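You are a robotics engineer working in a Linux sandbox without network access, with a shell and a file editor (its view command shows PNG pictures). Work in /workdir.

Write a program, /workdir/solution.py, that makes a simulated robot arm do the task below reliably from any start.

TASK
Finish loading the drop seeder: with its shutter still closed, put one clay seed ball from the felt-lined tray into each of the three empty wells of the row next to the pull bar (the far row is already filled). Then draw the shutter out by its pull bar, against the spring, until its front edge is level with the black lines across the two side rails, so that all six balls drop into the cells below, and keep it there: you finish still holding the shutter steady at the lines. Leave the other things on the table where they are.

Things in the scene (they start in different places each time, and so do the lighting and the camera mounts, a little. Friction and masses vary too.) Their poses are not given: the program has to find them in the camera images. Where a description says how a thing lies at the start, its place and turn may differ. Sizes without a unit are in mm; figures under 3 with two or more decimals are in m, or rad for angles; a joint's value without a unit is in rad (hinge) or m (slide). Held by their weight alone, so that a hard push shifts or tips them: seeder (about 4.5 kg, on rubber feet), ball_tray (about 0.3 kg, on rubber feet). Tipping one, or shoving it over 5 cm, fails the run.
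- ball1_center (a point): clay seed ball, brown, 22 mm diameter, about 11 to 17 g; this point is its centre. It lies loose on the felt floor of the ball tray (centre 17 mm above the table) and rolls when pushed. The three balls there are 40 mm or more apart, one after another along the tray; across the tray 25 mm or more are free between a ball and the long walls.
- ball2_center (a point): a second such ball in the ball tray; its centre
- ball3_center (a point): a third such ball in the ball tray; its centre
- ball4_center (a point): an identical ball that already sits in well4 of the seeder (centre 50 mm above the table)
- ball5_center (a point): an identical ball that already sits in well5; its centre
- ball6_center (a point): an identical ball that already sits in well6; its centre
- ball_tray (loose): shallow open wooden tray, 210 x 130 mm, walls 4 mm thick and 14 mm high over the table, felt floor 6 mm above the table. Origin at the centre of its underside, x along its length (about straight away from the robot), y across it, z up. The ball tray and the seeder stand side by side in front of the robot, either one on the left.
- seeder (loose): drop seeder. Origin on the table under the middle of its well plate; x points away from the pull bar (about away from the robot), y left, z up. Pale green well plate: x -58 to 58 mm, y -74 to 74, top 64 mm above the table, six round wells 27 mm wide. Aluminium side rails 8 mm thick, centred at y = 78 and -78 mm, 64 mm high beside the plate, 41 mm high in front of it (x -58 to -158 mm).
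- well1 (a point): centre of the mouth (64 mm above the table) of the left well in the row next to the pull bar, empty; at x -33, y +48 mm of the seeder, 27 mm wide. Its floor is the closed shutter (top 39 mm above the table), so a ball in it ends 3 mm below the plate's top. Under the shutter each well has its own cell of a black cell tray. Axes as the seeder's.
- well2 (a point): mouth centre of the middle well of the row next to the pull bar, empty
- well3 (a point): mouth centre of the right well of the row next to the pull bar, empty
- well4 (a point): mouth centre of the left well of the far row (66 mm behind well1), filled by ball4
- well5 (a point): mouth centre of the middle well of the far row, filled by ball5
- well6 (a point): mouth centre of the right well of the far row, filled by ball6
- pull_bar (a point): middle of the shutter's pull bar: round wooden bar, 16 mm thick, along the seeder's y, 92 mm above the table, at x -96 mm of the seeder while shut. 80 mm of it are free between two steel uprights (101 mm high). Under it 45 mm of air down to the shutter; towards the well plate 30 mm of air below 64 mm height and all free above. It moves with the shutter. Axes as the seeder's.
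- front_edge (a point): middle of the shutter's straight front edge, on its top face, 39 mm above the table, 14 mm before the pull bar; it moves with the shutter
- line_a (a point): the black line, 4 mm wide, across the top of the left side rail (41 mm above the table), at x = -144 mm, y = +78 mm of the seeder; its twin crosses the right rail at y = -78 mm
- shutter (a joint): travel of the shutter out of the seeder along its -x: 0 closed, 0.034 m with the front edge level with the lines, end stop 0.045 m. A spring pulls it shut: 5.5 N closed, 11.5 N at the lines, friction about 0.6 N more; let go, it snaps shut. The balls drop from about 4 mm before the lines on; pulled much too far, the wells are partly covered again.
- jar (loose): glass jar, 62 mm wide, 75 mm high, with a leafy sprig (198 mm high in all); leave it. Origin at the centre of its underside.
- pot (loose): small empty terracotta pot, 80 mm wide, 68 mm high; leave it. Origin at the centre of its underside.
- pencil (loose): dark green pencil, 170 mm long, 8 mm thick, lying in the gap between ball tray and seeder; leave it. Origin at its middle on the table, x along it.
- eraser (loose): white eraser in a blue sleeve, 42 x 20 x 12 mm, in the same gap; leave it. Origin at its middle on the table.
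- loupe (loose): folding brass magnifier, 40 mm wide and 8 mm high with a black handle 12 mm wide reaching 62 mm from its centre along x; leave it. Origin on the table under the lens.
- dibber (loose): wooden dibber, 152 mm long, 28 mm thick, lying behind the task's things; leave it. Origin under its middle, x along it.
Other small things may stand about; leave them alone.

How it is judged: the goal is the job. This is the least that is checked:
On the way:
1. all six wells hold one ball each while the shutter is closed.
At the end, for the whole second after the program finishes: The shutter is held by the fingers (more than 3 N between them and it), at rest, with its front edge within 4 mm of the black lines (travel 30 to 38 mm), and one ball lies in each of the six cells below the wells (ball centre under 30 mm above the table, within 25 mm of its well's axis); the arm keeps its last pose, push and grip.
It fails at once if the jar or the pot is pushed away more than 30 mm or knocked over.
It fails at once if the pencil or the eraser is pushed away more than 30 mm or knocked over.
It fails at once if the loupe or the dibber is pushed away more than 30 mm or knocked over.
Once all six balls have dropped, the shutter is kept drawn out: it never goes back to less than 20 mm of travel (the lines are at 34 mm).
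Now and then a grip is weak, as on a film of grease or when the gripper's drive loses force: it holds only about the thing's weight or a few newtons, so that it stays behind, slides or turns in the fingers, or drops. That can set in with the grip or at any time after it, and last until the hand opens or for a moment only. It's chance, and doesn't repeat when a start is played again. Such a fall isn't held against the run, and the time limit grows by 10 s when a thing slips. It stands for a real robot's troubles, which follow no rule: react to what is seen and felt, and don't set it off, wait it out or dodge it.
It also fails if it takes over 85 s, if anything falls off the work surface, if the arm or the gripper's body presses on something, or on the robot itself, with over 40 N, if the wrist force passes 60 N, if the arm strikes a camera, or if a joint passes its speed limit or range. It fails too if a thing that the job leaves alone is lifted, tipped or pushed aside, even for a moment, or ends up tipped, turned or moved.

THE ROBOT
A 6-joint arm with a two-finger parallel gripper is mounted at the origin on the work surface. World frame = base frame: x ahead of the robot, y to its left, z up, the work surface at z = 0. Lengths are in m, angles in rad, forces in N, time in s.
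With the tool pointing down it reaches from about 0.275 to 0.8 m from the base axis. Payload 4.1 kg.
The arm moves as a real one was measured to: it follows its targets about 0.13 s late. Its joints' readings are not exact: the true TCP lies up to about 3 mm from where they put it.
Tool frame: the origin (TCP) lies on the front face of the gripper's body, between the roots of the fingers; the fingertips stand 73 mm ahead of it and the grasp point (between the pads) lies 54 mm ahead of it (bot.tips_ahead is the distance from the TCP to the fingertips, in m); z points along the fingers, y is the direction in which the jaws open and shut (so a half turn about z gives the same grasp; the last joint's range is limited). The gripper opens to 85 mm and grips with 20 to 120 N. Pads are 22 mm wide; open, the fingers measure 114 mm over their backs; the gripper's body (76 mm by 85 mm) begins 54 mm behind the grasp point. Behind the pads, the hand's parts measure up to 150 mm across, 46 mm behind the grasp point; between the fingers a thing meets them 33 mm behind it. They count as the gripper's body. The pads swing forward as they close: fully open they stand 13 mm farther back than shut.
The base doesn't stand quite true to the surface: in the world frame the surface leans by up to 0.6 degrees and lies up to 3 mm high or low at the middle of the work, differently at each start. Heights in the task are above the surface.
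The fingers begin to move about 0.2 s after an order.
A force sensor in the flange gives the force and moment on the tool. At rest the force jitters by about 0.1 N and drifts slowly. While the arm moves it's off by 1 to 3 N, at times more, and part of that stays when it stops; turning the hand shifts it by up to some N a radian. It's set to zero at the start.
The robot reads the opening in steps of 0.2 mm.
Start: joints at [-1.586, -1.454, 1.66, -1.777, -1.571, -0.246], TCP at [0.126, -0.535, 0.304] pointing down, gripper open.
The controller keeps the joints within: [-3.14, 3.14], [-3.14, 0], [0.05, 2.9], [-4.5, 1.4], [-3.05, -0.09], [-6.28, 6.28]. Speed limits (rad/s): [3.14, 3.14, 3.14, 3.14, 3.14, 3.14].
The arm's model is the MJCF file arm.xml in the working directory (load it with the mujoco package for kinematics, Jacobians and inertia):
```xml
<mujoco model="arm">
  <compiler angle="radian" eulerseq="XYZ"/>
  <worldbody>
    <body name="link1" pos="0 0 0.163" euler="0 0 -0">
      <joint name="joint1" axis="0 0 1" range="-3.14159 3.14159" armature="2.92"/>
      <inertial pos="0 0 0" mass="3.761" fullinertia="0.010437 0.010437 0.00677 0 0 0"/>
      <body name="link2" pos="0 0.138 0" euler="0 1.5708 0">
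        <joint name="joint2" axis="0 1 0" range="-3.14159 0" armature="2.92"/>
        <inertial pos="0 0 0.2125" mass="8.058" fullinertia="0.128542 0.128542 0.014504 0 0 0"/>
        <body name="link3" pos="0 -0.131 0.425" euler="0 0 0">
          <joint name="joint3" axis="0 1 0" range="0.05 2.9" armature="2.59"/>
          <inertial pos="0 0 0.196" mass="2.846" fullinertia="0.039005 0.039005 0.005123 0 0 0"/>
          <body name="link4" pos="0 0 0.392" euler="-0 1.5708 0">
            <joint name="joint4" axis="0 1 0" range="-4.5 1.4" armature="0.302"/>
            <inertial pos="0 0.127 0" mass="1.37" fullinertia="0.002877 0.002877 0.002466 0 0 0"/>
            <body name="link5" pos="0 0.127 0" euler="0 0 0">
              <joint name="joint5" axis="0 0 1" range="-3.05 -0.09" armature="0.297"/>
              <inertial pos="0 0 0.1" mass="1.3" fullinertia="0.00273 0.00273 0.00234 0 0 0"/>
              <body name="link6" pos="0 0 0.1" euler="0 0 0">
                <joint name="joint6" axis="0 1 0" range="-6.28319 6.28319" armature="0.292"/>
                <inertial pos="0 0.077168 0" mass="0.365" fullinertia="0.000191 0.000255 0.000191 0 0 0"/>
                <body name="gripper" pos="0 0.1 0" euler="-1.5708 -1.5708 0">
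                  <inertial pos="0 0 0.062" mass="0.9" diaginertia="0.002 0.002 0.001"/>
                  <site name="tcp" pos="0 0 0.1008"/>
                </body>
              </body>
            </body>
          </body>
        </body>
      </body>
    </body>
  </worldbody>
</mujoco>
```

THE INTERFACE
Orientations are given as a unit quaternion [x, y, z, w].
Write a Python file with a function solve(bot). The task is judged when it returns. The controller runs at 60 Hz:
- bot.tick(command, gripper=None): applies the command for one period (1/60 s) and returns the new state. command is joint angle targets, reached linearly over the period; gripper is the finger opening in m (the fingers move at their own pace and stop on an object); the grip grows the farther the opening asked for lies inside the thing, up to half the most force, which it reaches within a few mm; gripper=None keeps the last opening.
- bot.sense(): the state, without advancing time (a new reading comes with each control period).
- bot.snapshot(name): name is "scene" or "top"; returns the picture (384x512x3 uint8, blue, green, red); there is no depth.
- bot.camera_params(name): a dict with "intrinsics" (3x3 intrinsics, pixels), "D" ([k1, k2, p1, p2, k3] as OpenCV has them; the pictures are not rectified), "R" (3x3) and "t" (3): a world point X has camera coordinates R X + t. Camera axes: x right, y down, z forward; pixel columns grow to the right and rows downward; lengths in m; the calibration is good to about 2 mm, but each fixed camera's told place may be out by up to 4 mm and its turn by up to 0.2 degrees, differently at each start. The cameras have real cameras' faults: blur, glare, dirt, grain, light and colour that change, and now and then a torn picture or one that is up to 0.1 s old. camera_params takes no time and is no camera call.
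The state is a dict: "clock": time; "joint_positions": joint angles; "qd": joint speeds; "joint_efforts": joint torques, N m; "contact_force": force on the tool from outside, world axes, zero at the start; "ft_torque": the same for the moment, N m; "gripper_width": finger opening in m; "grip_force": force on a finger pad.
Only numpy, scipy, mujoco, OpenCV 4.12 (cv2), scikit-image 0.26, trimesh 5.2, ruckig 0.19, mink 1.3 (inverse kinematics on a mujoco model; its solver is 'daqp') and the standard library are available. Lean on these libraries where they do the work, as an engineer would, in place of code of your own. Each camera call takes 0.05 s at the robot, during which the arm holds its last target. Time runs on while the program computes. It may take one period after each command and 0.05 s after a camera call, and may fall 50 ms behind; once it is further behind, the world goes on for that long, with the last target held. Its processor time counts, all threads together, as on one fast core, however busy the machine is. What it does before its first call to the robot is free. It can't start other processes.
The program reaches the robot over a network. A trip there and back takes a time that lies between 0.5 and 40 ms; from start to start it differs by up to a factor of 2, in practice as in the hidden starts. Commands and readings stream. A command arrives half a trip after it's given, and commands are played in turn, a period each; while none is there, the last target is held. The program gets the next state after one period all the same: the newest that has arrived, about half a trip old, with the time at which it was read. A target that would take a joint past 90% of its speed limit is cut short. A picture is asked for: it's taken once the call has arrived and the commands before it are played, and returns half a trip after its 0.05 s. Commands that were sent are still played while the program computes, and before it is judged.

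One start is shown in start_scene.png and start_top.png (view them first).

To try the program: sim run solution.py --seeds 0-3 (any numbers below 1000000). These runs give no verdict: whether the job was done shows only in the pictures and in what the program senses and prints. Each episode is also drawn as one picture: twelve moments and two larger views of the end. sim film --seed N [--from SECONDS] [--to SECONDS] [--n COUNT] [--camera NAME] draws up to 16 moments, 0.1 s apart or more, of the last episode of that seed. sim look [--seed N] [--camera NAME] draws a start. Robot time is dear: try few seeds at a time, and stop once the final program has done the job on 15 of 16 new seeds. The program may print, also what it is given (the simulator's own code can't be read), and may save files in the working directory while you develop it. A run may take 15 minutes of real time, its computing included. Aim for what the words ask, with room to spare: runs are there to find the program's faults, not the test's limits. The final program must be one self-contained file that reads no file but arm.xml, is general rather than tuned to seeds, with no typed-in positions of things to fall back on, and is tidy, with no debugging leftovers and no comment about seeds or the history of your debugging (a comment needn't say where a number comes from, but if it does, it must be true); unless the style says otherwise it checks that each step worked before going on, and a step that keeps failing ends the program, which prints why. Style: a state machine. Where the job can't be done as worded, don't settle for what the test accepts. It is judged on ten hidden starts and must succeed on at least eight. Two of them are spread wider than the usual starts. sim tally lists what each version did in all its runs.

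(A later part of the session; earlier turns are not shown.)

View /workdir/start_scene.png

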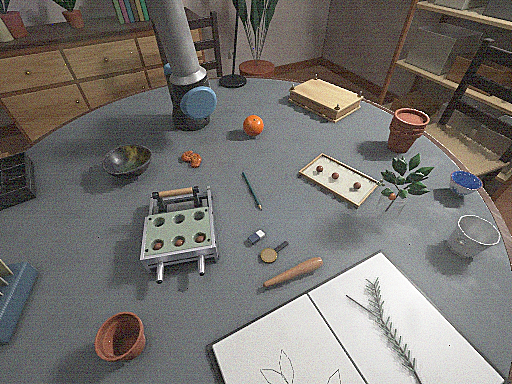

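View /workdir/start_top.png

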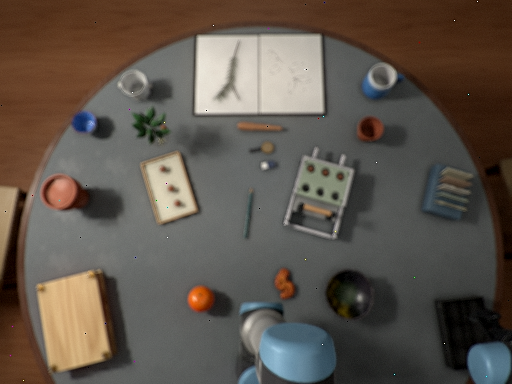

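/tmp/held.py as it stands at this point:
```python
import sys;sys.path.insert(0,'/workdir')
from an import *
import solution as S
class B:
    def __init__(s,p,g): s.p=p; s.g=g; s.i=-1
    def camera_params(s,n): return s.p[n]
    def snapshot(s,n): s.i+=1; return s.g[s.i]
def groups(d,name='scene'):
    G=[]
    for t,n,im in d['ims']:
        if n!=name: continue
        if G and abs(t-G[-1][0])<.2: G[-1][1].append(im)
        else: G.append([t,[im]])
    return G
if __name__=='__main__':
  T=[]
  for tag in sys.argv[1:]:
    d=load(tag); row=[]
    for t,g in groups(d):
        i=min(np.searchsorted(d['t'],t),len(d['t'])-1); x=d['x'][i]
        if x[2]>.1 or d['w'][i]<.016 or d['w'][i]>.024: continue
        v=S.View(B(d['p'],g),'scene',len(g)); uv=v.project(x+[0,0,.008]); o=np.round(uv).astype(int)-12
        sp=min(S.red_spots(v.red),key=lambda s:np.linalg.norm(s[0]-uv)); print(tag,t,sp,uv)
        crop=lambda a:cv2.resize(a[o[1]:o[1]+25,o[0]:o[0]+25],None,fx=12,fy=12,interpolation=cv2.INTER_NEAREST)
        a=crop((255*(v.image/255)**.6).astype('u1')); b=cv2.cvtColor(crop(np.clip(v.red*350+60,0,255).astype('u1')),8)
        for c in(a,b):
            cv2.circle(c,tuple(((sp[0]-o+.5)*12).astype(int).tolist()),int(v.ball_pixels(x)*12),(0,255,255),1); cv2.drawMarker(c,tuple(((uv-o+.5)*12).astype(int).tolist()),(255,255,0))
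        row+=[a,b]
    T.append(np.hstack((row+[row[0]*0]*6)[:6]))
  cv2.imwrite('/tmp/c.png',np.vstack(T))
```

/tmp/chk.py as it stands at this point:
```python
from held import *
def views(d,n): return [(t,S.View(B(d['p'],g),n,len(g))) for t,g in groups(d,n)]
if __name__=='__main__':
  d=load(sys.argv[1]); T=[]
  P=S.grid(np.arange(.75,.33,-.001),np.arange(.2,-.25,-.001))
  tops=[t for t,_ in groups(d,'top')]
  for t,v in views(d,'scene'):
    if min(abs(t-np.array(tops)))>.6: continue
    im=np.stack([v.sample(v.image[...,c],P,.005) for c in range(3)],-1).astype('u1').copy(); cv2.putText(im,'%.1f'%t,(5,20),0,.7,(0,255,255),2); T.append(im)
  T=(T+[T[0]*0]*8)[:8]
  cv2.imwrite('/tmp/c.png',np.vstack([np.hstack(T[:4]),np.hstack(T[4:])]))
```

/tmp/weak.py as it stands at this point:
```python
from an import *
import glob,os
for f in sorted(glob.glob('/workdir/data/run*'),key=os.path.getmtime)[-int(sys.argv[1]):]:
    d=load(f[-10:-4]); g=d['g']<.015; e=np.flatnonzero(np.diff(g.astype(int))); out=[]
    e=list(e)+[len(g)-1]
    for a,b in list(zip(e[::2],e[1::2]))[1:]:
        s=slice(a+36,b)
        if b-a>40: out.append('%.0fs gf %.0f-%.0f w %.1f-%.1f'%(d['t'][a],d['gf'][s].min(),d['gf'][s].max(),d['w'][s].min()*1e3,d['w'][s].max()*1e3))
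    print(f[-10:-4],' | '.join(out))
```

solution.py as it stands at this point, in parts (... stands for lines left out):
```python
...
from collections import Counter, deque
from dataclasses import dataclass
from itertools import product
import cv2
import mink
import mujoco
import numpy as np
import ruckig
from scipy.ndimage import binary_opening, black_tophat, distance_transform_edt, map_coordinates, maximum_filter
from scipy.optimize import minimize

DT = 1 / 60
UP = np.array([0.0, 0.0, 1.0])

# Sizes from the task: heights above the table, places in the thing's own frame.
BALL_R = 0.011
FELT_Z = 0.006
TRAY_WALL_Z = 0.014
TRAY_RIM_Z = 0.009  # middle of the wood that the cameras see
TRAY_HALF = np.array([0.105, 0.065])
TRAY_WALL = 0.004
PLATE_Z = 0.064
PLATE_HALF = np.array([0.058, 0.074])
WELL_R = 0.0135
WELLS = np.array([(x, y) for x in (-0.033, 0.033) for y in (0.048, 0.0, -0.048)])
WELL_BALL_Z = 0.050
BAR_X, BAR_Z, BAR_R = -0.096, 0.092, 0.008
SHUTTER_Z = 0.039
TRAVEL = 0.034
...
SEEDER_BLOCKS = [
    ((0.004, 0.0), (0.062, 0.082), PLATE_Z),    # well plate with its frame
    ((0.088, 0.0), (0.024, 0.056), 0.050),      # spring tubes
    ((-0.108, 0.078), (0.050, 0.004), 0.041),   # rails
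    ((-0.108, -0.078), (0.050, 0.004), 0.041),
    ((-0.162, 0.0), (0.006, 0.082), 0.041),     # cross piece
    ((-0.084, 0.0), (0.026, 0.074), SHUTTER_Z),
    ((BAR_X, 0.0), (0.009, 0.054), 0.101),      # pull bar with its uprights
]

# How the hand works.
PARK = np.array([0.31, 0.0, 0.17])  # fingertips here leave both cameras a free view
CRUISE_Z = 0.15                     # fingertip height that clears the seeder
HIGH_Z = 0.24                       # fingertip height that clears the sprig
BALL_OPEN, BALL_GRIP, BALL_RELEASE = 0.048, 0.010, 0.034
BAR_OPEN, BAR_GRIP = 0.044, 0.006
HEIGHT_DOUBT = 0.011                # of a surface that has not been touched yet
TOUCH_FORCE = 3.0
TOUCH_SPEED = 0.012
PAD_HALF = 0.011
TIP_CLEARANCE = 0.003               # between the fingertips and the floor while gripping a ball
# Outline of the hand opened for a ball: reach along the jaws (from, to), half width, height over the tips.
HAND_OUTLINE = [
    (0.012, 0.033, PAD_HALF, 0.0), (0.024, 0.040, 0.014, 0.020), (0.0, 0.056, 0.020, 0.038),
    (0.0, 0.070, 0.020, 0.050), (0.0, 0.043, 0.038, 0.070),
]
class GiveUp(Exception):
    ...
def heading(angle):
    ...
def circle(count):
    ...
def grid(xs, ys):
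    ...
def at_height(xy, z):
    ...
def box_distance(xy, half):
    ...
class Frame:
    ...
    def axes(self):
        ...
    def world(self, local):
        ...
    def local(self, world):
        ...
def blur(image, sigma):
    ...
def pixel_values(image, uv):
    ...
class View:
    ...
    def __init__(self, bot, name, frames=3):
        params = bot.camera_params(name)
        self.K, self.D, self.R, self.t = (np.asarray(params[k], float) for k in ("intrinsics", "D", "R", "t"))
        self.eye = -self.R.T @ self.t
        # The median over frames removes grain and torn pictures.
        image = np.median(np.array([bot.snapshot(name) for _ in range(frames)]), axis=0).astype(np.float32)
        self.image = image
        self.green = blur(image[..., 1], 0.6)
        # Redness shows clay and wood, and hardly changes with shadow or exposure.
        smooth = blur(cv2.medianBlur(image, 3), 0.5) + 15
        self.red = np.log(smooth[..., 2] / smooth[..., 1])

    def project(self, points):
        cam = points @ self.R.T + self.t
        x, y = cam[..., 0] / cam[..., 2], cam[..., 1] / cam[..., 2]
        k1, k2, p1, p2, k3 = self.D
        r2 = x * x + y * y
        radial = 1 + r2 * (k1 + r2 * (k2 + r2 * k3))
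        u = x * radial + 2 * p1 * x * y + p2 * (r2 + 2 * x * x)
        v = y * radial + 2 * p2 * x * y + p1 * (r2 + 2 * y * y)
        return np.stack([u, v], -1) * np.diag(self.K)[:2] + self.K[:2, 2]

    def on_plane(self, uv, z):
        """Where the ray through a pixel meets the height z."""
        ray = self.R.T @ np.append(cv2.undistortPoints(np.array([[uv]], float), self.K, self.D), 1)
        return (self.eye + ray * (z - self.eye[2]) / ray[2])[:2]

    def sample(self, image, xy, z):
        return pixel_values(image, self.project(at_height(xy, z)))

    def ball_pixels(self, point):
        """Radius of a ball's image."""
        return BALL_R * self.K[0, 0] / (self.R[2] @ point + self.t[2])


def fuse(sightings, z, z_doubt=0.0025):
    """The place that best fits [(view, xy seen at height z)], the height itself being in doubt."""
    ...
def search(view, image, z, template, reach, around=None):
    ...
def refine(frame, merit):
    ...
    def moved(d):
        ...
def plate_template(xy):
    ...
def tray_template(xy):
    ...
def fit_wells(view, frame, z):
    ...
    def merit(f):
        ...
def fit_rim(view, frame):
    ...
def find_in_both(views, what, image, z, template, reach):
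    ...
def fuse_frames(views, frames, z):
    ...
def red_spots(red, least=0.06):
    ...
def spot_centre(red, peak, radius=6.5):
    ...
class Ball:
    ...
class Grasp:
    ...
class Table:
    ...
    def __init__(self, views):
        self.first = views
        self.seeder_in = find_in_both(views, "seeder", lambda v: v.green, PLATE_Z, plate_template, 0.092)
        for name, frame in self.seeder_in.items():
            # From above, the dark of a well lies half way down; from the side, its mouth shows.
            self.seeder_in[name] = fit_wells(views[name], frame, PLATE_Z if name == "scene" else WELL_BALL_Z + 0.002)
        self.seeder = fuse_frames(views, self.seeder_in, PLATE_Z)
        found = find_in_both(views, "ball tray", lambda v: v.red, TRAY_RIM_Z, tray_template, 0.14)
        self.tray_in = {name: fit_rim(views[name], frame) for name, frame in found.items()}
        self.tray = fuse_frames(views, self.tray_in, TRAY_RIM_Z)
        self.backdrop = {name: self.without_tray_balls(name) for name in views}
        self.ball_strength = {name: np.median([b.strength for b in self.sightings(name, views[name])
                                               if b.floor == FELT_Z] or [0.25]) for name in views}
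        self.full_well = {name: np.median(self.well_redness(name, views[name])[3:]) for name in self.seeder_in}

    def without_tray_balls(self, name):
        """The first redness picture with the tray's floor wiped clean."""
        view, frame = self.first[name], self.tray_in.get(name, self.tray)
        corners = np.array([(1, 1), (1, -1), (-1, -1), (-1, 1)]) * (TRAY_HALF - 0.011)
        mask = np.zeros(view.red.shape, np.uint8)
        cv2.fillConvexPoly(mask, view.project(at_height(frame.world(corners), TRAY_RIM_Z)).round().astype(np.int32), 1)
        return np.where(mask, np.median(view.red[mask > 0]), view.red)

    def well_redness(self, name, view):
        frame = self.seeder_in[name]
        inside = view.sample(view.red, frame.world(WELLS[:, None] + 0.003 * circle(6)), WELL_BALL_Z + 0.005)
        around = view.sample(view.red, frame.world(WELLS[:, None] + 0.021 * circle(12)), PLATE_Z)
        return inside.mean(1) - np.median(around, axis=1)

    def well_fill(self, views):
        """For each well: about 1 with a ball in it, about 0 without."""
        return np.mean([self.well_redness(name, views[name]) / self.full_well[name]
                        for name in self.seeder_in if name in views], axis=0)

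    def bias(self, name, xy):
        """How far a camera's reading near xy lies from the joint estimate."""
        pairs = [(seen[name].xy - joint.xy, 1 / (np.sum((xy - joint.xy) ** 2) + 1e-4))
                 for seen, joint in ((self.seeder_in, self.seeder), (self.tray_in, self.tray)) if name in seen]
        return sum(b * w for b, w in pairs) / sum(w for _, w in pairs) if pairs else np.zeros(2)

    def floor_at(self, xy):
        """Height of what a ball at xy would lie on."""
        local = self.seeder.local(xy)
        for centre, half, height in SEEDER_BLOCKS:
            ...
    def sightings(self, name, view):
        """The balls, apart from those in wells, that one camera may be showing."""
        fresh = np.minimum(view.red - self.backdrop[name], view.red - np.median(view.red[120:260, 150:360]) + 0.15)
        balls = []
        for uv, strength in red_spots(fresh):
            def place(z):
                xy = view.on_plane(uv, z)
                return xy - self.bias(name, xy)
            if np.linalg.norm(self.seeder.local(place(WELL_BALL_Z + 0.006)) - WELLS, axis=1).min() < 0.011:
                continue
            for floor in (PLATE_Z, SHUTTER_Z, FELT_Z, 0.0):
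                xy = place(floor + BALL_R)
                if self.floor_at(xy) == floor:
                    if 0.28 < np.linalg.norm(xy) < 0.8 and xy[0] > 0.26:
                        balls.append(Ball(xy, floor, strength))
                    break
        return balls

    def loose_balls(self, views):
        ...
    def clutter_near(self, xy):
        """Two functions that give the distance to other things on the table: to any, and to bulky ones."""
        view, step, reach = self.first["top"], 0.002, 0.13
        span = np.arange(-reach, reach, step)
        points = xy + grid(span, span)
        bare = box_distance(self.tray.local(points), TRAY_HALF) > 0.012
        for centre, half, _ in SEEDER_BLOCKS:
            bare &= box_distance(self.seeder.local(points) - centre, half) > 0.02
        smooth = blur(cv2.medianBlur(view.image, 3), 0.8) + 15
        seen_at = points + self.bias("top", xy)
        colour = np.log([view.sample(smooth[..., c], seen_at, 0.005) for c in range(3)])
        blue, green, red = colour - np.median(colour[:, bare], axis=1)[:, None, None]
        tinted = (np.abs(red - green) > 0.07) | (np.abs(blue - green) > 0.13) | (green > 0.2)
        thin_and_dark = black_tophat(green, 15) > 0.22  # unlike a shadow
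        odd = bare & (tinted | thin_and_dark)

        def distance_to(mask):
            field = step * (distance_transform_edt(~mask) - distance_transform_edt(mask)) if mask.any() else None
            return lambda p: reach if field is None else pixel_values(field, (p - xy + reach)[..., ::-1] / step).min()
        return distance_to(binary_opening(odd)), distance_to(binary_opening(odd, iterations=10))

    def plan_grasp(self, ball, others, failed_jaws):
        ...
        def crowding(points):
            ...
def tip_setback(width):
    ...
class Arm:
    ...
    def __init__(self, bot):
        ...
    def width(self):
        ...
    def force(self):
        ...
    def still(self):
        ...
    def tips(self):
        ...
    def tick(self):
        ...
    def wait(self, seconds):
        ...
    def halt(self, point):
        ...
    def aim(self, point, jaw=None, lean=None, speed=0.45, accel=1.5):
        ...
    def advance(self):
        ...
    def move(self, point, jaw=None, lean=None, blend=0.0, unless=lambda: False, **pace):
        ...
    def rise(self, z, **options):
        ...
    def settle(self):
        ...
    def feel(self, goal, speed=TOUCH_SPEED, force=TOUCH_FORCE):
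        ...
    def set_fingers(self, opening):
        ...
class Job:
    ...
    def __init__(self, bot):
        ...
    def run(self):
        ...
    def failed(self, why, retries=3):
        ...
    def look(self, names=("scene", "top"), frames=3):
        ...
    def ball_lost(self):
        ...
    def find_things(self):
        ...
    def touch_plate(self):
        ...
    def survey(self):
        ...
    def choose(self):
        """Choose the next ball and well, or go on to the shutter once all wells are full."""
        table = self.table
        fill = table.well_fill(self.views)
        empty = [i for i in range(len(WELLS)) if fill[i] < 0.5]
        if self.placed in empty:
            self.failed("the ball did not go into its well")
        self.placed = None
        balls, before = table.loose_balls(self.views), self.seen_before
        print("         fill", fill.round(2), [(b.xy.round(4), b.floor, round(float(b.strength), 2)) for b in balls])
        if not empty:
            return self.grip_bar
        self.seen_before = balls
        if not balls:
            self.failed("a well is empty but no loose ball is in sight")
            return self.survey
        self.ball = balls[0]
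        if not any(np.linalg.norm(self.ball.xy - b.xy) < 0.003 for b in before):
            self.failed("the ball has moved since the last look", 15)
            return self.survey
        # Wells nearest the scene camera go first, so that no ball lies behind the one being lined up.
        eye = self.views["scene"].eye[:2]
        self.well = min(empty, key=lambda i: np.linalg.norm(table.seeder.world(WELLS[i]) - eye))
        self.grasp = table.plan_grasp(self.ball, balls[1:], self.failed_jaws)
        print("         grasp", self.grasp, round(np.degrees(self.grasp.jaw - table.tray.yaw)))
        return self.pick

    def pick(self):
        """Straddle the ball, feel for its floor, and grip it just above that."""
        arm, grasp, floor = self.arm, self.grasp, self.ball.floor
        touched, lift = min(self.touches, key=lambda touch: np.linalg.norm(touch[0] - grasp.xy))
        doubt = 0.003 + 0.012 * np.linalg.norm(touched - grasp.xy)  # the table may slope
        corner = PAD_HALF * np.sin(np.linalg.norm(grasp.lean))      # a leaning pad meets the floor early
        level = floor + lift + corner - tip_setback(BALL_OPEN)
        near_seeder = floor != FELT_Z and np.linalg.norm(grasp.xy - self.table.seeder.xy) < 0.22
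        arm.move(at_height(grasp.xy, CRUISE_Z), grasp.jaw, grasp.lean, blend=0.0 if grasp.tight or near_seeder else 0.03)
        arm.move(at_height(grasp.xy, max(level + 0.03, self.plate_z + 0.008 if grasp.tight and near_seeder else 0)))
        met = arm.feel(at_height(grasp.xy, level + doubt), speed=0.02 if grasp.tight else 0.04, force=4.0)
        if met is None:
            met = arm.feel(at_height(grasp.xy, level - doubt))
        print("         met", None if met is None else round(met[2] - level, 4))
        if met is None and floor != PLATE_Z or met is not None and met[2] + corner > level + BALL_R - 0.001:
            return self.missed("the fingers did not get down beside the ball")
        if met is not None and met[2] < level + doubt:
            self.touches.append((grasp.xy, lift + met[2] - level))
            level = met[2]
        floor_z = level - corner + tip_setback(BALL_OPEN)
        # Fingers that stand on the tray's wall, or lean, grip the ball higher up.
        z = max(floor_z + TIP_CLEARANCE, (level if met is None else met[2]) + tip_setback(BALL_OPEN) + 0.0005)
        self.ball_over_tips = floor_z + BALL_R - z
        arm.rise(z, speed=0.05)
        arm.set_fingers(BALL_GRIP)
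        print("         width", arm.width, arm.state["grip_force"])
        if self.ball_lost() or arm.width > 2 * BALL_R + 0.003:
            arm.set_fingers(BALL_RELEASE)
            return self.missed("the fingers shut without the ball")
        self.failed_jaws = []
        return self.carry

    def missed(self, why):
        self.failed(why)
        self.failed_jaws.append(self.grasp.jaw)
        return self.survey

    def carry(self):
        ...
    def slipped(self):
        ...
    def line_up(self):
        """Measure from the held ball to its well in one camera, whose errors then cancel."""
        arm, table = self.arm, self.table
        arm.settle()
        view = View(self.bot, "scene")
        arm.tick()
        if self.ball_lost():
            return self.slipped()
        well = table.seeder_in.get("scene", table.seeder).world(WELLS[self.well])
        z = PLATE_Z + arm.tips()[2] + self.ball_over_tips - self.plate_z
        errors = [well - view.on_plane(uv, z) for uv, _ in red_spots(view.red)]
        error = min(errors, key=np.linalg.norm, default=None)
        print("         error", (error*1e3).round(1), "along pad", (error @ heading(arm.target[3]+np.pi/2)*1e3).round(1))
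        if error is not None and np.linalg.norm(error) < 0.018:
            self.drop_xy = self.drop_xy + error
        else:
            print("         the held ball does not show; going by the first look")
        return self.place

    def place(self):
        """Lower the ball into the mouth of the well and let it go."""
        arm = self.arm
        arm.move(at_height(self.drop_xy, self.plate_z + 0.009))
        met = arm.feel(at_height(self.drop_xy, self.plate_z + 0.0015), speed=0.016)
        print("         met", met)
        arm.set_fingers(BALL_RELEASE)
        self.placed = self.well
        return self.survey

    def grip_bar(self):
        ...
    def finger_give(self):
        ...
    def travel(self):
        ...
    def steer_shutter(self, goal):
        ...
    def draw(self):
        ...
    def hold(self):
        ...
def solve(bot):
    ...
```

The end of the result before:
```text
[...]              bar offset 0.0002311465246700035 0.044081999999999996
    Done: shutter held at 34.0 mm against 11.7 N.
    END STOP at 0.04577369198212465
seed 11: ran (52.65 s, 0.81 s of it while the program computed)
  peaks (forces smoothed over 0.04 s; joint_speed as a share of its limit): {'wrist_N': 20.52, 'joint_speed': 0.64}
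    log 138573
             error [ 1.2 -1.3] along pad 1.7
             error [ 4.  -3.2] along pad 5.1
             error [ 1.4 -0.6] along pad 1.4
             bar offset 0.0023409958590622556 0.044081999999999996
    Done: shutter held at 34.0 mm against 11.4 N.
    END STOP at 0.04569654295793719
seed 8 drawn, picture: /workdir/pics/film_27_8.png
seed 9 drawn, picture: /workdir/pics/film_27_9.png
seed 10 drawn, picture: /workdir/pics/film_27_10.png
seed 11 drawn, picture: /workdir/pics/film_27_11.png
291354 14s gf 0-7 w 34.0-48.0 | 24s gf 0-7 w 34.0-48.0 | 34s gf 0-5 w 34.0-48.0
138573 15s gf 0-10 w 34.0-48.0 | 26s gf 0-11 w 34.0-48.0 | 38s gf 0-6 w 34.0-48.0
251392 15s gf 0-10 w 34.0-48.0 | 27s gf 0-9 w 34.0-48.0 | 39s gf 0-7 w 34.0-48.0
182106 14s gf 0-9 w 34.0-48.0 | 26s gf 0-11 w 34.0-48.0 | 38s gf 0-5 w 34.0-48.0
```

```bash
cd /workdir; sed -i "s/e=np.flatnonzero(np.diff(g.astype(int)))/e=np.flatnonzero(np.diff(np.r_[0,g.astype(int)]))/; s/slice(a+36,b)/slice(a+40,b)/" /tmp/weak.py; python /tmp/weak.py 11; python /tmp/held.py 182106 138573 291354 | tail -9; sed -n '/def grip_bar/,$p' solution.py
```

View /tmp/c.png

View /workdir/pics/film_27_10.png

```text
307374 9s gf 59-59 w 18.2-18.2 | 20s gf 59-59 w 18.2-18.2 | 30s gf 59-59 w 18.2-18.2 | 40s gf 58-59 w 13.9-13.9
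108469 10s gf 59-59 w 18.2-18.2 | 21s gf 59-59 w 18.2-18.2 | 32s gf 59-59 w 18.2-18.2 | 44s gf 58-59 w 13.9-13.9
306324 9s gf 59-59 w 18.2-18.2 | 17s gf 59-59 w 18.2-18.2 | 26s gf 59-59 w 18.2-18.2 | 37s gf 59-59 w 18.2-18.2 | 49s gf 58-59 w 14.1-14.1
134813 11s gf 59-59 w 18.2-18.2 | 19s gf 59-59 w 18.2-18.2 | 29s gf 59-59 w 18.2-18.2 | 40s gf 59-59 w 18.2-18.2 | 52s gf 58-59 w 13.9-14.1
362738 9s gf 59-59 w 18.2-18.2 | 18s gf 59-59 w 18.2-18.2 | 27s gf 59-59 w 18.2-18.2 | 29s gf 0-0 w 10.0-10.0 | 35s gf 59-59 w 18.2-18.2 | 46s gf 59-59 w 18.2-18.2 | 57s gf 58-59 w 13.9-14.1
070659 9s gf 59-59 w 18.2-18.2 | 17s gf 59-59 w 18.2-18.2 | 19s gf 0-0 w 10.0-10.0 | 27s gf 59-59 w 18.2-18.2 | 38s gf 59-59 w 18.2-18.2 | 51s gf 59-59 w 18.2-18.2 | 63s gf 58-59 w 14.1-14.1
078048 9s gf 59-59 w 18.2-18.2 | 11s gf 0-0 w 10.0-10.0 | 17s gf 59-59 w 18.2-18.2 | 19s gf 0-0 w 10.0-10.0 | 25s gf 59-59 w 18.2-18.2 | 38s gf 59-59 w 18.4-18.4 | 48s gf 59-59 w 18.2-18.2 | 60s gf 58-59 w 14.1-14.1
291354 9s gf 59-59 w 18.2-18.2 | 20s gf 59-59 w 18.2-18.2 | 30s gf 59-59 w 18.2-18.2 | 41s gf 58-59 w 14.1-14.1
138573 10s gf 59-59 w 18.2-18.2 | 21s gf 59-59 w 18.2-18.2 | 32s gf 59-59 w 18.2-18.2 | 45s gf 58-59 w 13.9-14.1
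251392 10s gf 59-59 w 18.2-18.2 | 22s gf 59-59 w 18.2-18.2 | 33s gf 59-59 w 18.2-18.2 | 46s gf 58-59 w 14.1-14.1
182106 10s gf 59-59 w 18.2-18.2 | 22s gf 59-59 w 18.2-18.2 | 33s gf 59-59 w 18.2-18.2 | 45s gf 58-59 w 14.1-14.1
182106 12.825 (array([310.35981224, 182.5059679 ]), np.float32(0.308945)) [308.26227595 181.61133873]
182106 24.9417 (array([327.58314978, 177.86140579]), np.float32(0.30403847)) [325.09046485 179.26549702]
182106 36.4 (array([344.24670155, 175.5811111 ]), np.float32(0.29712522)) [341.61364597 176.96355283]
138573 13.7833 (array([316.10844407, 186.50003258]), np.float32(0.32550043)) [316.90350766 186.64326579]
138573 25.0083 (array([331.61923591, 181.35636803]), np.float32(0.32039914)) [332.29289291 182.35144517]
138573 36.275 (array([346.4328823 , 178.08083632]), np.float32(0.33033538)) [347.20130909 178.19245223]
291354 12.425 (array([196.57369721, 229.49512612]), np.float32(0.37723604)) [194.98274756 230.93305043]
291354 22.9333 (array([212.61668401, 217.53380326]), np.float32(0.3579953)) [211.12780676 219.27951162]
291354 33.0167 (array([227.52463007, 207.13996066]), np.float32(0.32944584)) [226.05418616 208.49474926]
    def grip_bar(self):
        """Find the shut bar by touching it from the front, then grip it."""
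        arm, seeder = self.arm, self.table.seeder
        inward = self.inward = np.append(heading(seeder.yaw), 0)
        bar = at_height(seeder.world((BAR_X, 0)), self.plate_z + BAR_Z - PLATE_Z - 0.018)
        arm.opening = BAR_OPEN
        arm.move(at_height(bar[:2], CRUISE_Z), seeder.yaw, blend=0.03)
        arm.move(bar + 0.032 * UP)
        blocked = arm.feel(bar, speed=0.04, force=4.0) is not None
        met = None if blocked else arm.feel(bar + (BAR_OPEN / 2 - BAR_R + 0.012) * inward)
        if met is None:
            self.failed("the pull bar is not where it was seen")
            arm.rise(CRUISE_Z)
            return self.grip_bar
        self.bar_shut = bar + ((met - bar) @ inward - (arm.width / 2 - BAR_R)) * inward
        print("         bar offset", (self.bar_shut - bar) @ inward, arm.width)
        arm.move(self.bar_shut, speed=0.1)
        arm.settle()
        self.rest_force = arm.force
        arm.set_fingers(BAR_GRIP)
        self.bar_width = arm.width
        print("         width", arm.width, arm.state["grip_force"], arm.force)
        if abs(arm.width - 2 * BAR_R) > 0.005:
            self.failed("the fingers did not shut on the pull bar")
            arm.set_fingers(BAR_OPEN)
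            arm.rise(CRUISE_Z)
            return self.grip_bar
        return self.draw

    def finger_give(self):
        """How far the spring has pushed the rear finger back by prying the jaws apart."""
        return max(0.0, self.arm.width - self.bar_width) / 2

    def travel(self):
        return (self.bar_shut - self.arm.tips()) @ self.inward - self.finger_give()

    def steer_shutter(self, goal):
        """Bring the shutter to rest at a travel, making up for the arm's sag and for jaws that give.

        Returns False if the jaws gave while the shutter could still be shut again without harm.
        """
        arm, steady = self.arm, 0
        for _ in range(round(6 / DT)):
            give, travel = self.finger_give(), self.travel()
            self.farthest = max(self.farthest, travel)
            if give > 0.002 and self.farthest < 0.018:
                return False
            if arm.still and abs(goal - travel) < 0.005:
                self.sag = np.clip(self.sag + 0.08 * (goal - travel), -0.003, 0.003)
            # Jaws that were pried apart are shut again only a little at a time.
            arm.opening = max(BAR_GRIP, arm.width - 0.009)
            point = self.bar_shut - (goal + give + self.sag) * self.inward - tip_setback(arm.width) * UP
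            if give > 0.001:
                arm.aim(point, speed=0.3, accel=4.0)
            else:
                arm.aim(point, speed=0.04, accel=0.5)
            arm.advance()
            steady = steady + 1 if arm.still and abs(goal - travel) < 0.0005 else 0
            if steady * DT > 0.25:
                break
        return True

    def draw(self):
        """Pull the shutter out to the lines."""
        View(self.bot, "scene")
        if self.steer_shutter(TRAVEL):
            return self.hold
        self.failed("the grip on the pull bar gave way")
        self.arm.move(self.bar_shut, speed=0.05)
        self.arm.settle()
        self.arm.set_fingers(BAR_OPEN)
        return self.grip_bar

    def hold(self):
        """Check that the balls have dropped and that the shutter is held at the lines."""
        fill = self.table.well_fill(self.look(self.table.seeder_in.keys() & {"scene"} or ["top"]))
        print("         fill", fill.round(2))
        if fill.max() > 0.7:
            self.failed("a ball still shows in its well", 1)
            self.steer_shutter(TRAVEL + 0.003)
            self.steer_shutter(TRAVEL)
            return self.hold
        self.steer_shutter(TRAVEL)
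        pull = (self.arm.force - self.rest_force) @ self.inward
        if abs(self.travel() - TRAVEL) > 0.002 or pull < 5.0:
            self.failed("the shutter is not held at the lines", 2)
            return self.hold
        print(f"Done: shutter held at {1000 * self.travel():.1f} mm against {pull:.1f} N.")
        return None


def solve(bot):
    try:
        Job(bot).run()
    except GiveUp as problem:
        print(f"Stopped: {problem}.")
```

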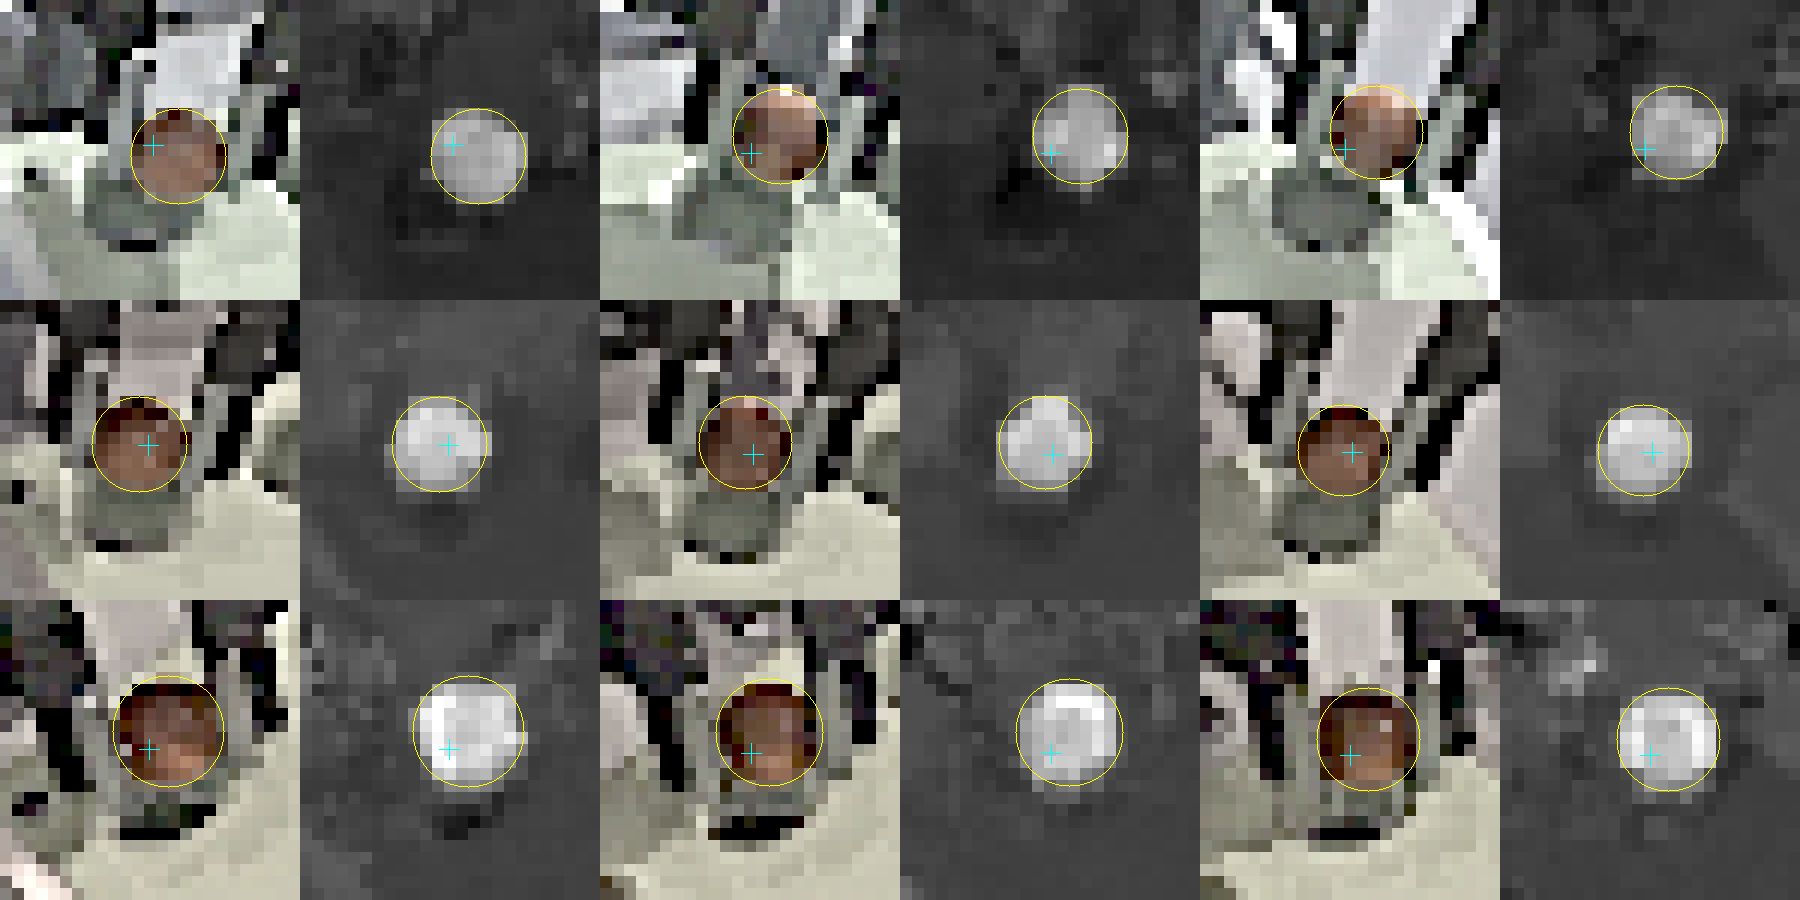

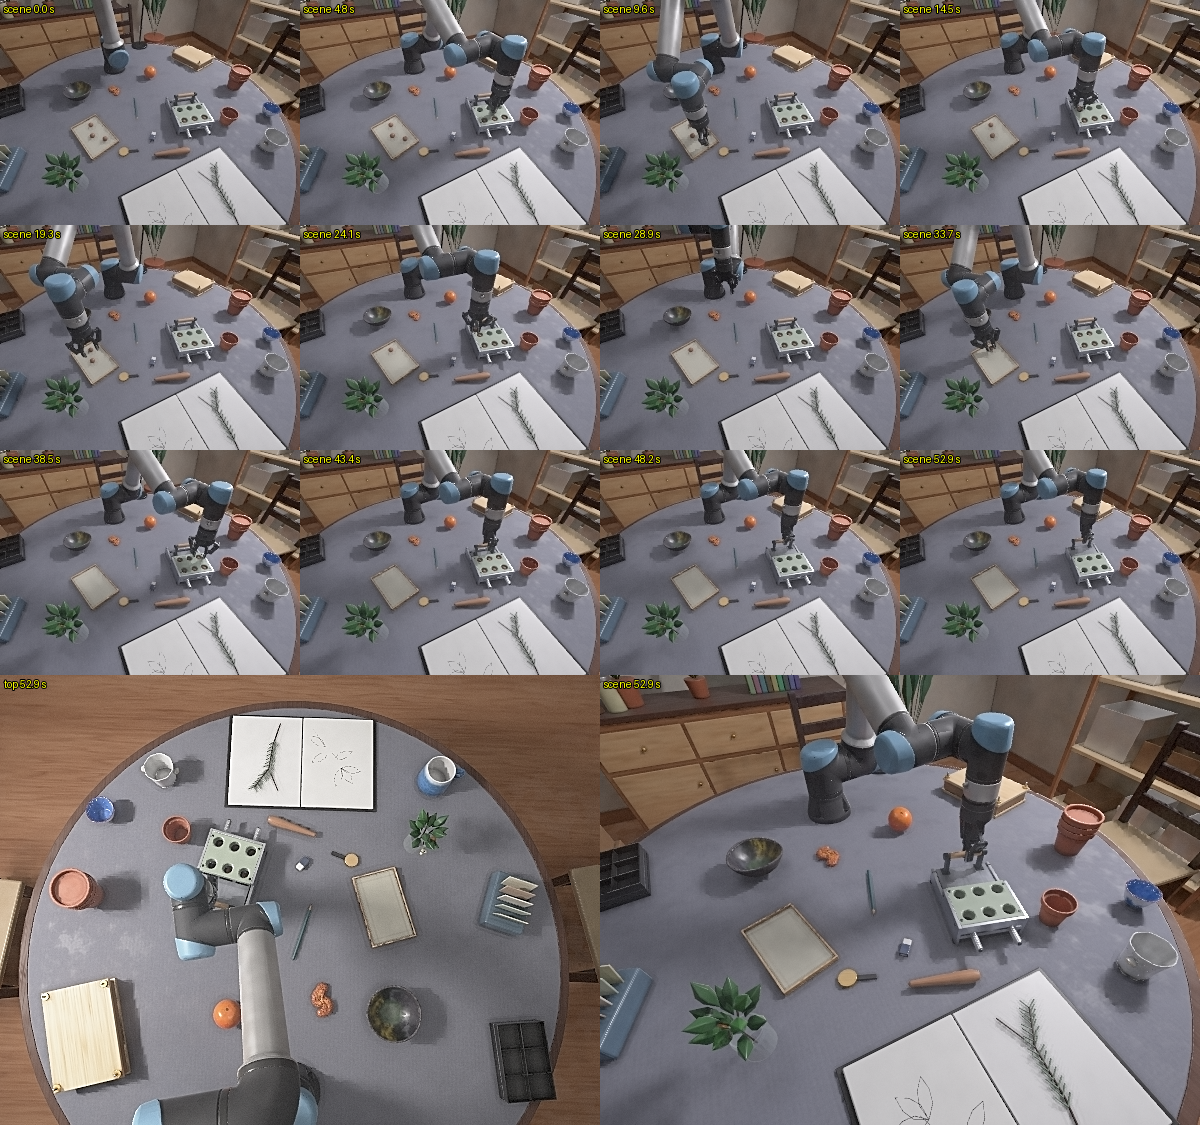

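```bash
cd /workdir; cat > /tmp/fill.py <<'E'
from chk import *
import glob
def lin(T,name,v):
    f=T.seeder_in[name]; W=S.WELLS
    disc=np.vstack([[0,0],.003*S.circle(6),.006*S.circle(10)])
    im=cv2.medianBlur(v.image,3)
    def c(P,z,fn): return [fn(v.sample(im[...,k],f.world(P),z),axis=1) for k in(1,2)]
    g,r=c(W[:,None]+disc,.055,np.mean); G,R=c(W[:,None]+.021*S.circle(12),.064,np.median)
    return r/R-g/G
res={}
for fn in sorted(glob.glob('/workdir/data/run*')):
    d=load(fn[-10:-4]); sc=views(d,'scene'); tp=views(d,'top'); T=S.Table({'scene':sc[0][1],'top':tp[0][1]})
    o=[]
    for m in(lambda n,v:T.well_redness(n,v),lambda n,v:lin(T,n,v)):
        ref={n:np.median(m(n,v)[3:]) for n,v in(('scene',sc[0][1]),('top',tp[0][1]))}
        A=[];
        for t,v in tp:
            s=min(sc,key=lambda x:abs(x[0]-t))[1]; A.append([m('scene',s)/ref['scene'],m('top',v)/ref['top']])
        A=np.array(A); M=A.mean(1); full=M>.55
        o.append('S %.2f/%.2f T %.2f/%.2f M %.2f/%.2f end %.2f'%(A[:,0][~full].max(),A[:,0][full].min(),A[:,1][~full].max(),A[:,1][full].min(),M[~full].max(),M[full].min(),(m('scene',sc[-1][1])/ref['scene']).max()))
    print(fn[-10:-4],' || '.join(o),{k:round(float(x),2) for k,x in ref.items()})
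E
python /tmp/fill.py
```

```text
070659 S 0.63/0.94 T 0.14/0.91 M 0.37/0.98 end 0.38 || S 0.10/0.85 T 0.04/0.97 M 0.06/0.96 end 0.02 {'scene': 0.28, 'top': 0.17}
078048 S -0.00/0.67 T 0.31/0.82 M 0.13/0.78 end 0.22 || S -0.00/0.68 T 0.10/0.80 M 0.03/0.79 end 0.10 {'scene': 0.16, 'top': 0.24}
108469 S 0.01/0.33 T 0.13/0.65 M 0.05/0.77 end 0.14 || S -0.01/0.35 T 0.09/0.78 M 0.04/0.79 end 0.06 {'scene': 0.19, 'top': 0.13}
134813 S 0.21/0.95 T 0.21/0.91 M 0.17/0.95 end 0.30 || S 0.05/0.93 T 0.09/0.83 M 0.06/0.88 end 0.06 {'scene': 0.27, 'top': 0.23}
138573 S -0.03/0.94 T -0.00/0.42 M -0.02/0.71 end 0.06 || S -0.01/0.90 T -0.02/0.57 M -0.02/0.78 end 0.03 {'scene': 0.2, 'top': 0.12}
182106 S 0.11/0.68 T 0.04/0.94 M 0.04/0.86 end 0.21 || S 0.04/0.77 T -0.01/0.94 M -0.00/0.89 end 0.05 {'scene': 0.2, 'top': 0.21}
251392 S -0.19/0.92 T 0.51/0.96 M 0.16/0.95 end -0.16 || S -0.13/0.98 T 0.27/0.94 M 0.06/0.98 end -0.10 {'scene': 0.13, 'top': 0.23}
291354 S 0.12/0.82 T 0.23/0.81 M 0.14/0.93 end 0.21 || S 0.03/0.78 T 0.09/0.81 M 0.05/0.85 end 0.06 {'scene': 0.28, 'top': 0.17}
306324 S 0.02/0.47 T 0.25/0.97 M 0.12/0.80 end 0.01 || S 0.02/0.52 T 0.09/0.97 M 0.04/0.80 end 0.01 {'scene': 0.19, 'top': 0.21}
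307374 S 0.07/0.91 T 0.06/0.86 M 0.06/0.94 end 0.39 || S 0.02/0.96 T -0.01/0.93 M 0.01/0.96 end 0.06 {'scene': 0.27, 'top': 0.18}
362738 S 0.20/0.95 T 0.07/0.94 M 0.13/0.94 end 0.09 || S 0.15/0.96 T 0.02/0.96 M 0.09/0.96 end 0.03 {'scene': 0.25, 'top': 0.22}
```

```bash
cd /workdir; cat > /tmp/ed4.py <<'E'
import re
s=open('/workdir/solution.py').read()
def rep(a,b):
    global s
    assert s.count(a)==1,(s.count(a),a); s=s.replace(a,b)
def between(a,b,new):
    global s
    i=s.index(a); j=s.index(b,i); s=s[:i]+new+s[j:]
s=re.sub(r'\n *print\("         (fill|grasp|met|width|error|bar offset)".*','',s)
between("    def well_redness","    def bias",'''    def well_redness(self, name, view):
        """For each well: how much redder it is than the plate around it."""
        wells = self.seeder_in[name].world(WELLS)[:, None]
        inside, around = wells + np.vstack([0.003 * circle(7), 0.006 * circle(10)]), wells + 0.021 * circle(12)
        green, red = (view.sample(channel, inside, WELL_BALL_Z + 0.005).mean(1)
                      / (np.median(view.sample(channel, around, PLATE_Z), axis=1) + 1)
                      for channel in cv2.split(view.image)[1:])
        return red - green

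    def wells_full(self, views):
        """For each well: whether it holds a ball, judged against the far row at the start."""
        names = [name for name in self.seeder_in if name in views]
        redness = sum(self.well_redness(name, views[name]) for name in names)
        return redness > 0.4 * sum(self.full_well[name] for name in names)

''')
between("        # The median over frames","\n    def project",'''        # The median over frames removes grain and torn pictures, the one over pixels removes dead pixels.
        image = np.median(np.array([bot.snapshot(name) for _ in range(frames)]), axis=0).astype(np.float32)
        self.green = blur(image[..., 1], 0.6)
        self.image = cv2.medianBlur(image, 3)
        # Redness shows clay and wood, and hardly changes with shadow or exposure.
        smooth = blur(self.image, 0.5) + 15
        self.red = np.log(smooth[..., 2] / smooth[..., 1])
''')
rep("blur(cv2.medianBlur(view.image, 3), 0.8)","blur(view.image, 0.8)")
between("\n    def ball_pixels","\n\ndef fuse(","")
rep("TRAY_WALL_Z = 0.014\n","")
rep("in self.seeder_in}\n\n    def without","in self.seeder_in}\n        if sum(self.full_well.values()) < 0.05:\n            raise GiveUp(\"no balls show in the seeder's far row\")\n\n    def without")
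rep('''        fresh = np.minimum(view.red - self.backdrop[name], view.red - np.median(view.red[120:260, 150:360]) + 0.15)
''','''        # A ball is redder than what was there before, and redder than the table.
        fresh = view.red - np.maximum(self.backdrop[name], np.median(view.red[96:-96, 128:-128]) - 0.15)
''')
rep('''        fill = table.well_fill(self.views)
        empty = [i for i in range(len(WELLS)) if fill[i] < 0.5]
''','''        empty = list(np.flatnonzero(~table.wells_full(self.views)))
''')
rep('''        balls, before = table.loose_balls(self.views), self.seen_before
        if not empty:
            return self.grip_bar
''','''        if not empty:
            return self.grip_bar
        balls, before = table.loose_balls(self.views), self.seen_before
''')
between("    def pick(self)","    def missed",'''    def straddle(self):
        """Lower the open fingers around the ball and feel for its floor."""
        arm, grasp, floor = self.arm, self.grasp, self.ball.floor
        touched, lift = min(self.touches, key=lambda touch: np.linalg.norm(touch[0] - grasp.xy))
        doubt = 0.003 + 0.012 * np.linalg.norm(touched - grasp.xy)  # the table may slope
        setback = tip_setback(BALL_OPEN)
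        corner = PAD_HALF * np.sin(np.linalg.norm(grasp.lean))      # a leaning pad meets the floor early
        level = floor + lift + corner - setback                     # where the touch should come
        by_seeder = floor != FELT_Z and np.linalg.norm(grasp.xy - self.table.seeder.xy) < 0.22
        hover = max(level + 0.03, self.plate_z + 0.008 if by_seeder and grasp.tight else 0.0)
        arm.move(at_height(grasp.xy, CRUISE_Z), grasp.jaw, grasp.lean, blend=0.0 if by_seeder or grasp.tight else 0.03)
        arm.move(at_height(grasp.xy, hover))
        met = arm.feel(at_height(grasp.xy, level + doubt), speed=0.02 if grasp.tight else 0.035, force=4.0)
        if met is None:
            met = arm.feel(at_height(grasp.xy, level - doubt))
        if met is None or met[2] + corner > level + BALL_R - 0.001:
            return self.missed("the fingers did not get down beside the ball")
        if met[2] < level + doubt:  # the floor itself, not the tray's wall
            lift += met[2] - level
            self.touches.append((grasp.xy, lift))
        z = max(floor + lift + TIP_CLEARANCE, met[2] + setback + 0.0005)
        self.ball_over_tips = floor + lift + BALL_R - z
        arm.rise(z, speed=0.05)
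        return self.grip_ball

    def grip_ball(self):
        self.arm.set_fingers(BALL_GRIP)
        if self.ball_lost() or self.arm.width > 2 * BALL_R + 0.003:
            self.arm.set_fingers(BALL_RELEASE)
            return self.missed("the fingers shut without the ball")
        self.failed_jaws = []
        return self.carry

''')
rep("return self.pick","return self.straddle")
between("        well = table.seeder_in.get","        return self.place",'''        errors = []
        if "scene" in table.seeder_in:
            well = table.seeder_in["scene"].world(WELLS[self.well])
            z = PLATE_Z + arm.tips()[2] + self.ball_over_tips - self.plate_z
            errors = [well - view.on_plane(uv, z) for uv, _ in red_spots(view.red, 0.09)]
        errors = [error for error in errors if np.linalg.norm(error) < 0.018]
        if errors:
            self.drop_xy = self.drop_xy + min(errors, key=np.linalg.norm)
        else:
            print("         the held ball does not show; going by the first look")
''')
rep("met = arm.feel(at_height(self.drop_xy","arm.feel(at_height(self.drop_xy")
rep("BAR_OPEN, BAR_GRIP = 0.044","BAR_OPEN, BAR_GRIP = 0.046")
rep('        View(self.bot, "scene")\n        if self.steer','        if self.steer')
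between("        arm, steady = self.arm, 0","    def draw",'''        arm, steady = self.arm, 0
        gives = deque([self.finger_give()] * 4, maxlen=4)
        for _ in range(round(6 / DT)):
            give, travel = self.finger_give(), self.travel()
            gives.append(give)
            self.farthest = max(self.farthest, travel)
            if give > 0.002 and self.farthest < 0.018:
                return False
            if arm.still and abs(goal - travel) < 0.005:
                self.sag = np.clip(self.sag + 0.08 * (goal - travel), -0.003, 0.003)
            # The arm follows late, so it leads jaws that are opening; they shut again only a little at a time.
            lead = np.clip(2 * (give - gives[0]), 0, 0.008)
            arm.opening = max(BAR_GRIP, arm.width - 0.009)
            point = self.bar_shut - (goal + give + lead + self.sag) * self.inward - tip_setback(arm.width) * UP
            if give > 0.0015:
                arm.aim(point, speed=0.3, accel=5.0)
            else:
                arm.aim(point, speed=0.04, accel=0.5)
            arm.advance()
            steady = steady + 1 if arm.still and abs(goal - travel) < 0.0005 else 0
            if steady * DT > 0.25:
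                break
        return True

''')
rep('''        fill = self.table.well_fill(self.look(self.table.seeder_in.keys() & {"scene"} or ["top"]))
        if fill.max() > 0.7:
''','''        camera = "scene" if "scene" in self.table.seeder_in else "top"
        if camera == "scene" and self.table.wells_full(self.look([camera])).any():
''')
rep('''        camera = "scene" if "scene" in self.table.seeder_in else "top"
        if camera == "scene" and self.table.wells_full(self.look([camera])).any():
''','''        if "scene" in self.table.seeder_in and self.table.wells_full(self.look(["scene"])).any():
''')
open('/workdir/solution.py','w').write(s)
E
python /tmp/ed4.py; python /tmp/off2.py | cut -c1-150
cat > drop.py <<'E'
_carry=Job.carry
def carry(self):
    if not hasattr(self,'once'):
        self.once=1; self.well=4 if self.table.seeder.xy[1]>0 else 3; self.plate_z+=.008; print('FORCED STACK')
    return _carry(self)
Job.carry=carry
_sv=Job.survey
def survey(self):
    if self.once==1: self.once=2; self.plate_z-=.008
    return _sv(self)
Job.survey=survey
def HOOK(s,g):
    j=s.job
    if not hasattr(s,'k'): s.k=[.008,.033]; s.n=0; s.lo=1; s.hi=0; s.on=False
    if s.on:
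        s.lo=min(s.lo,j.travel()); s.hi=max(s.hi,j.travel()); s.c+=1
        if s.c%8==0: print(s.c,round(j.travel()*1e3,1),round(j.arm.width*1e3,1),end=' | ')
    if s.n>0: s.n-=1; return .05
    if j.bar_width and g<.007 and j.arm.state['grip_force']>30 and s.k and j.travel()>s.k[0]:
        s.k.pop(0); s.n=30; print('FORCED GIVE'); s.on=not s.k; s.c=0
    return g
E
cat solution.py devtail.py drop.py > dev.py; sim run dev.py --seeds 12-13 | grep -v "^ *[0-9.]* s  \(choose\|survey\|place\|line_up\|grip_ball\)"
```

```text
0 0.02 {'scene': 0.32, 'top': 0.15} [(90, 0, 0.0, False), (90, 0, 0.0, False), (20, 0, 0.0, False)]
1 0.02 {'scene': 0.3, 'top': 0.22} [(90, 0, 0.0, False), (90, 0, 0.0, False), (90, 0, 0.0, False)]
2 0.02 {'scene': 0.34, 'top': 0.21} [(90, 0, 0.0, False), (90, 0, 0.0, False), (90, 0, 0.0, False)]
3 0.02 {'scene': 0.31, 'top': 0.15} [(90, 0, 0.0, False), (90, 0, 0.0, False), (90, 0, 0.0, False)]
4 0.02 {'scene': 0.34, 'top': 0.21} [(90, 0, 0.0, False), (140, 0, 0.0, False), (130, 0, 0.0, False)]
5 0.02 {'scene': 0.32, 'top': 0.24} [(140, 0, 0.0, False), (90, 0, 0.0, False), (90, 0, 0.0, False)]
6 0.02 {'scene': 0.29, 'top': 0.23} [(50, 0, 0.0, False), (90, 0, 0.0, False), (90, 0, 0.0, False)]
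7 0.02 {'scene': 0.3, 'top': 0.21} [(130, 0, 0.0, False), (90, 0, 0.0, False), (90, 0, 0.0, False)]
8 0.02 {'scene': 0.35, 'top': 0.19} [(90, 0, 0.0, False), (90, 0, 0.0, False), (90, 0, 0.0, False)]
9 0.02 {'scene': 0.35, 'top': 0.23} [(90, 0, 0.0, False), (90, 0, 0.0, False), (40, 0, 0.0, False)]
10 0.03 {'scene': 0.33, 'top': 0.23} [(150, 0, 0.0, False), (90, 0, 0.0, False), (90, 0, 0.0, False)]
11 0.02 {'scene': 0.33, 'top': 0.17} [(90, 0, 0.0, False), (40, 0, 0.0, False), (90, 0, 0.0, False)]
12 0.02 {'scene': 0.28, 'top': 0.18} [(90, 0, 0.0, False), (90, 0, 0.0, False), (90, 0, 0.0, False)]
13 0.02 {'scene': 0.33, 'top': 0.18} [(90, 0, 0.0, False), (90, 0, 0.0, False), (90, 0, 0.0, False)]
14 0.02 {'scene': 0.35, 'top': 0.19} [(90, 0, 0.0, False), (140, 0, 0.0, False), (90, 0, 0.0, False)]
15 0.02 {'scene': 0.32, 'top': 0.22} [(90, 0, 0.0, False), (90, 0, 0.0, False), (90, 0, 0.0, False)]
seed 12: ran (63.38 s, 0.96 s of it while the program computed)
  peaks (forces smoothed over 0.04 s; joint_speed as a share of its limit): {'wrist_N': 17.91, 'joint_speed': 0.45}
  printed:
    log 028885
      0.0 s  find_things
      0.0 s  touch_plate
      5.1 s  straddle
      9.9 s  carry
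    FORCED STACK
     16.1 s  straddle
     20.9 s  carry
     27.3 s  straddle
     32.1 s  carry
     38.8 s  straddle
     44.4 s  carry
     50.0 s  grip_bar
     56.1 s  draw
    FORCED GIVE
    FORCED GIVE
    8 30.9 13.9 | 16 30.9 15.4 | 24 23.1 34.8 | 32 23.6 49.8 | 40 34.9 50.0 | 48 36.0 44.3 | 56 36.0 41.1 | 64 36.2 34.6 | 72 35.8 32.2 | 80 36.4 25.3 | 88 35.7 23.2 | 96 36.7 16.0 | 104 35.3 14.9 | 112 31.5 13.9 | 120 31.1 13.9 | 128 32.5 13.9 | 136 32.7 13.9 | 144 32.9 13.9 | 152 33.2 13.9 | 160 33.5 13.9 | 168 33.8 13.9 | 176 34.0 13.9 | 184 34.0 13.9 |  61.5 s  hold
    192 34.1 13.9 | 200 34.0 13.9 | Done: shutter held at 34.1 mm against 10.8 N.
    end 61.9833
seed 13: ran (75.41 s, 1.21 s of it while the program computed)
  peaks (forces smoothed over 0.04 s; joint_speed as a share of its limit): {'wrist_N': 26.17, 'joint_speed': 0.44}
  printed:
    log 171006
      0.0 s  find_things
      0.0 s  touch_plate
      5.4 s  straddle
     10.5 s  carry
    FORCED STACK
     17.1 s  straddle
     21.9 s  carry
     28.3 s  straddle
     33.1 s  carry
             the ball slipped out of the fingers
             the ball has moved since the last look
     35.9 s  straddle
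     40.7 s  carry
     47.2 s  straddle
     52.1 s  carry
     57.0 s  grip_bar
     62.7 s  draw
    FORCED GIVE
             the grip on the pull bar gave way
     65.2 s  grip_bar
     69.7 s  draw
    FORCED GIVE
    8 33.2 14.1 | 16 32.3 16.6 | 24 23.6 36.1 | 32 25.7 50.0 | 40 36.3 50.0 | 48 37.4 43.2 | 56 36.5 41.1 | 64 37.5 33.3 | 72 36.1 32.2 | 80 37.7 24.0 | 88 35.8 23.1 | 96 37.7 15.3 | 104 35.2 14.3 | 112 32.1 14.1 | 120 32.8 14.1 | 128 33.5 14.1 | 136 33.6 14.1 | 144 33.9 14.1 | 152 34.1 14.1 |  73.5 s  hold
    160 34.1 14.1 | 168 34.1 14.1 | Done: shutter held at 34.1 mm against 10.6 N.
    end 73.9917
seed 12 drawn, picture: /workdir/pics/film_29_12.png
seed 13 drawn, picture: /workdir/pics/film_29_13.png
2 run
```

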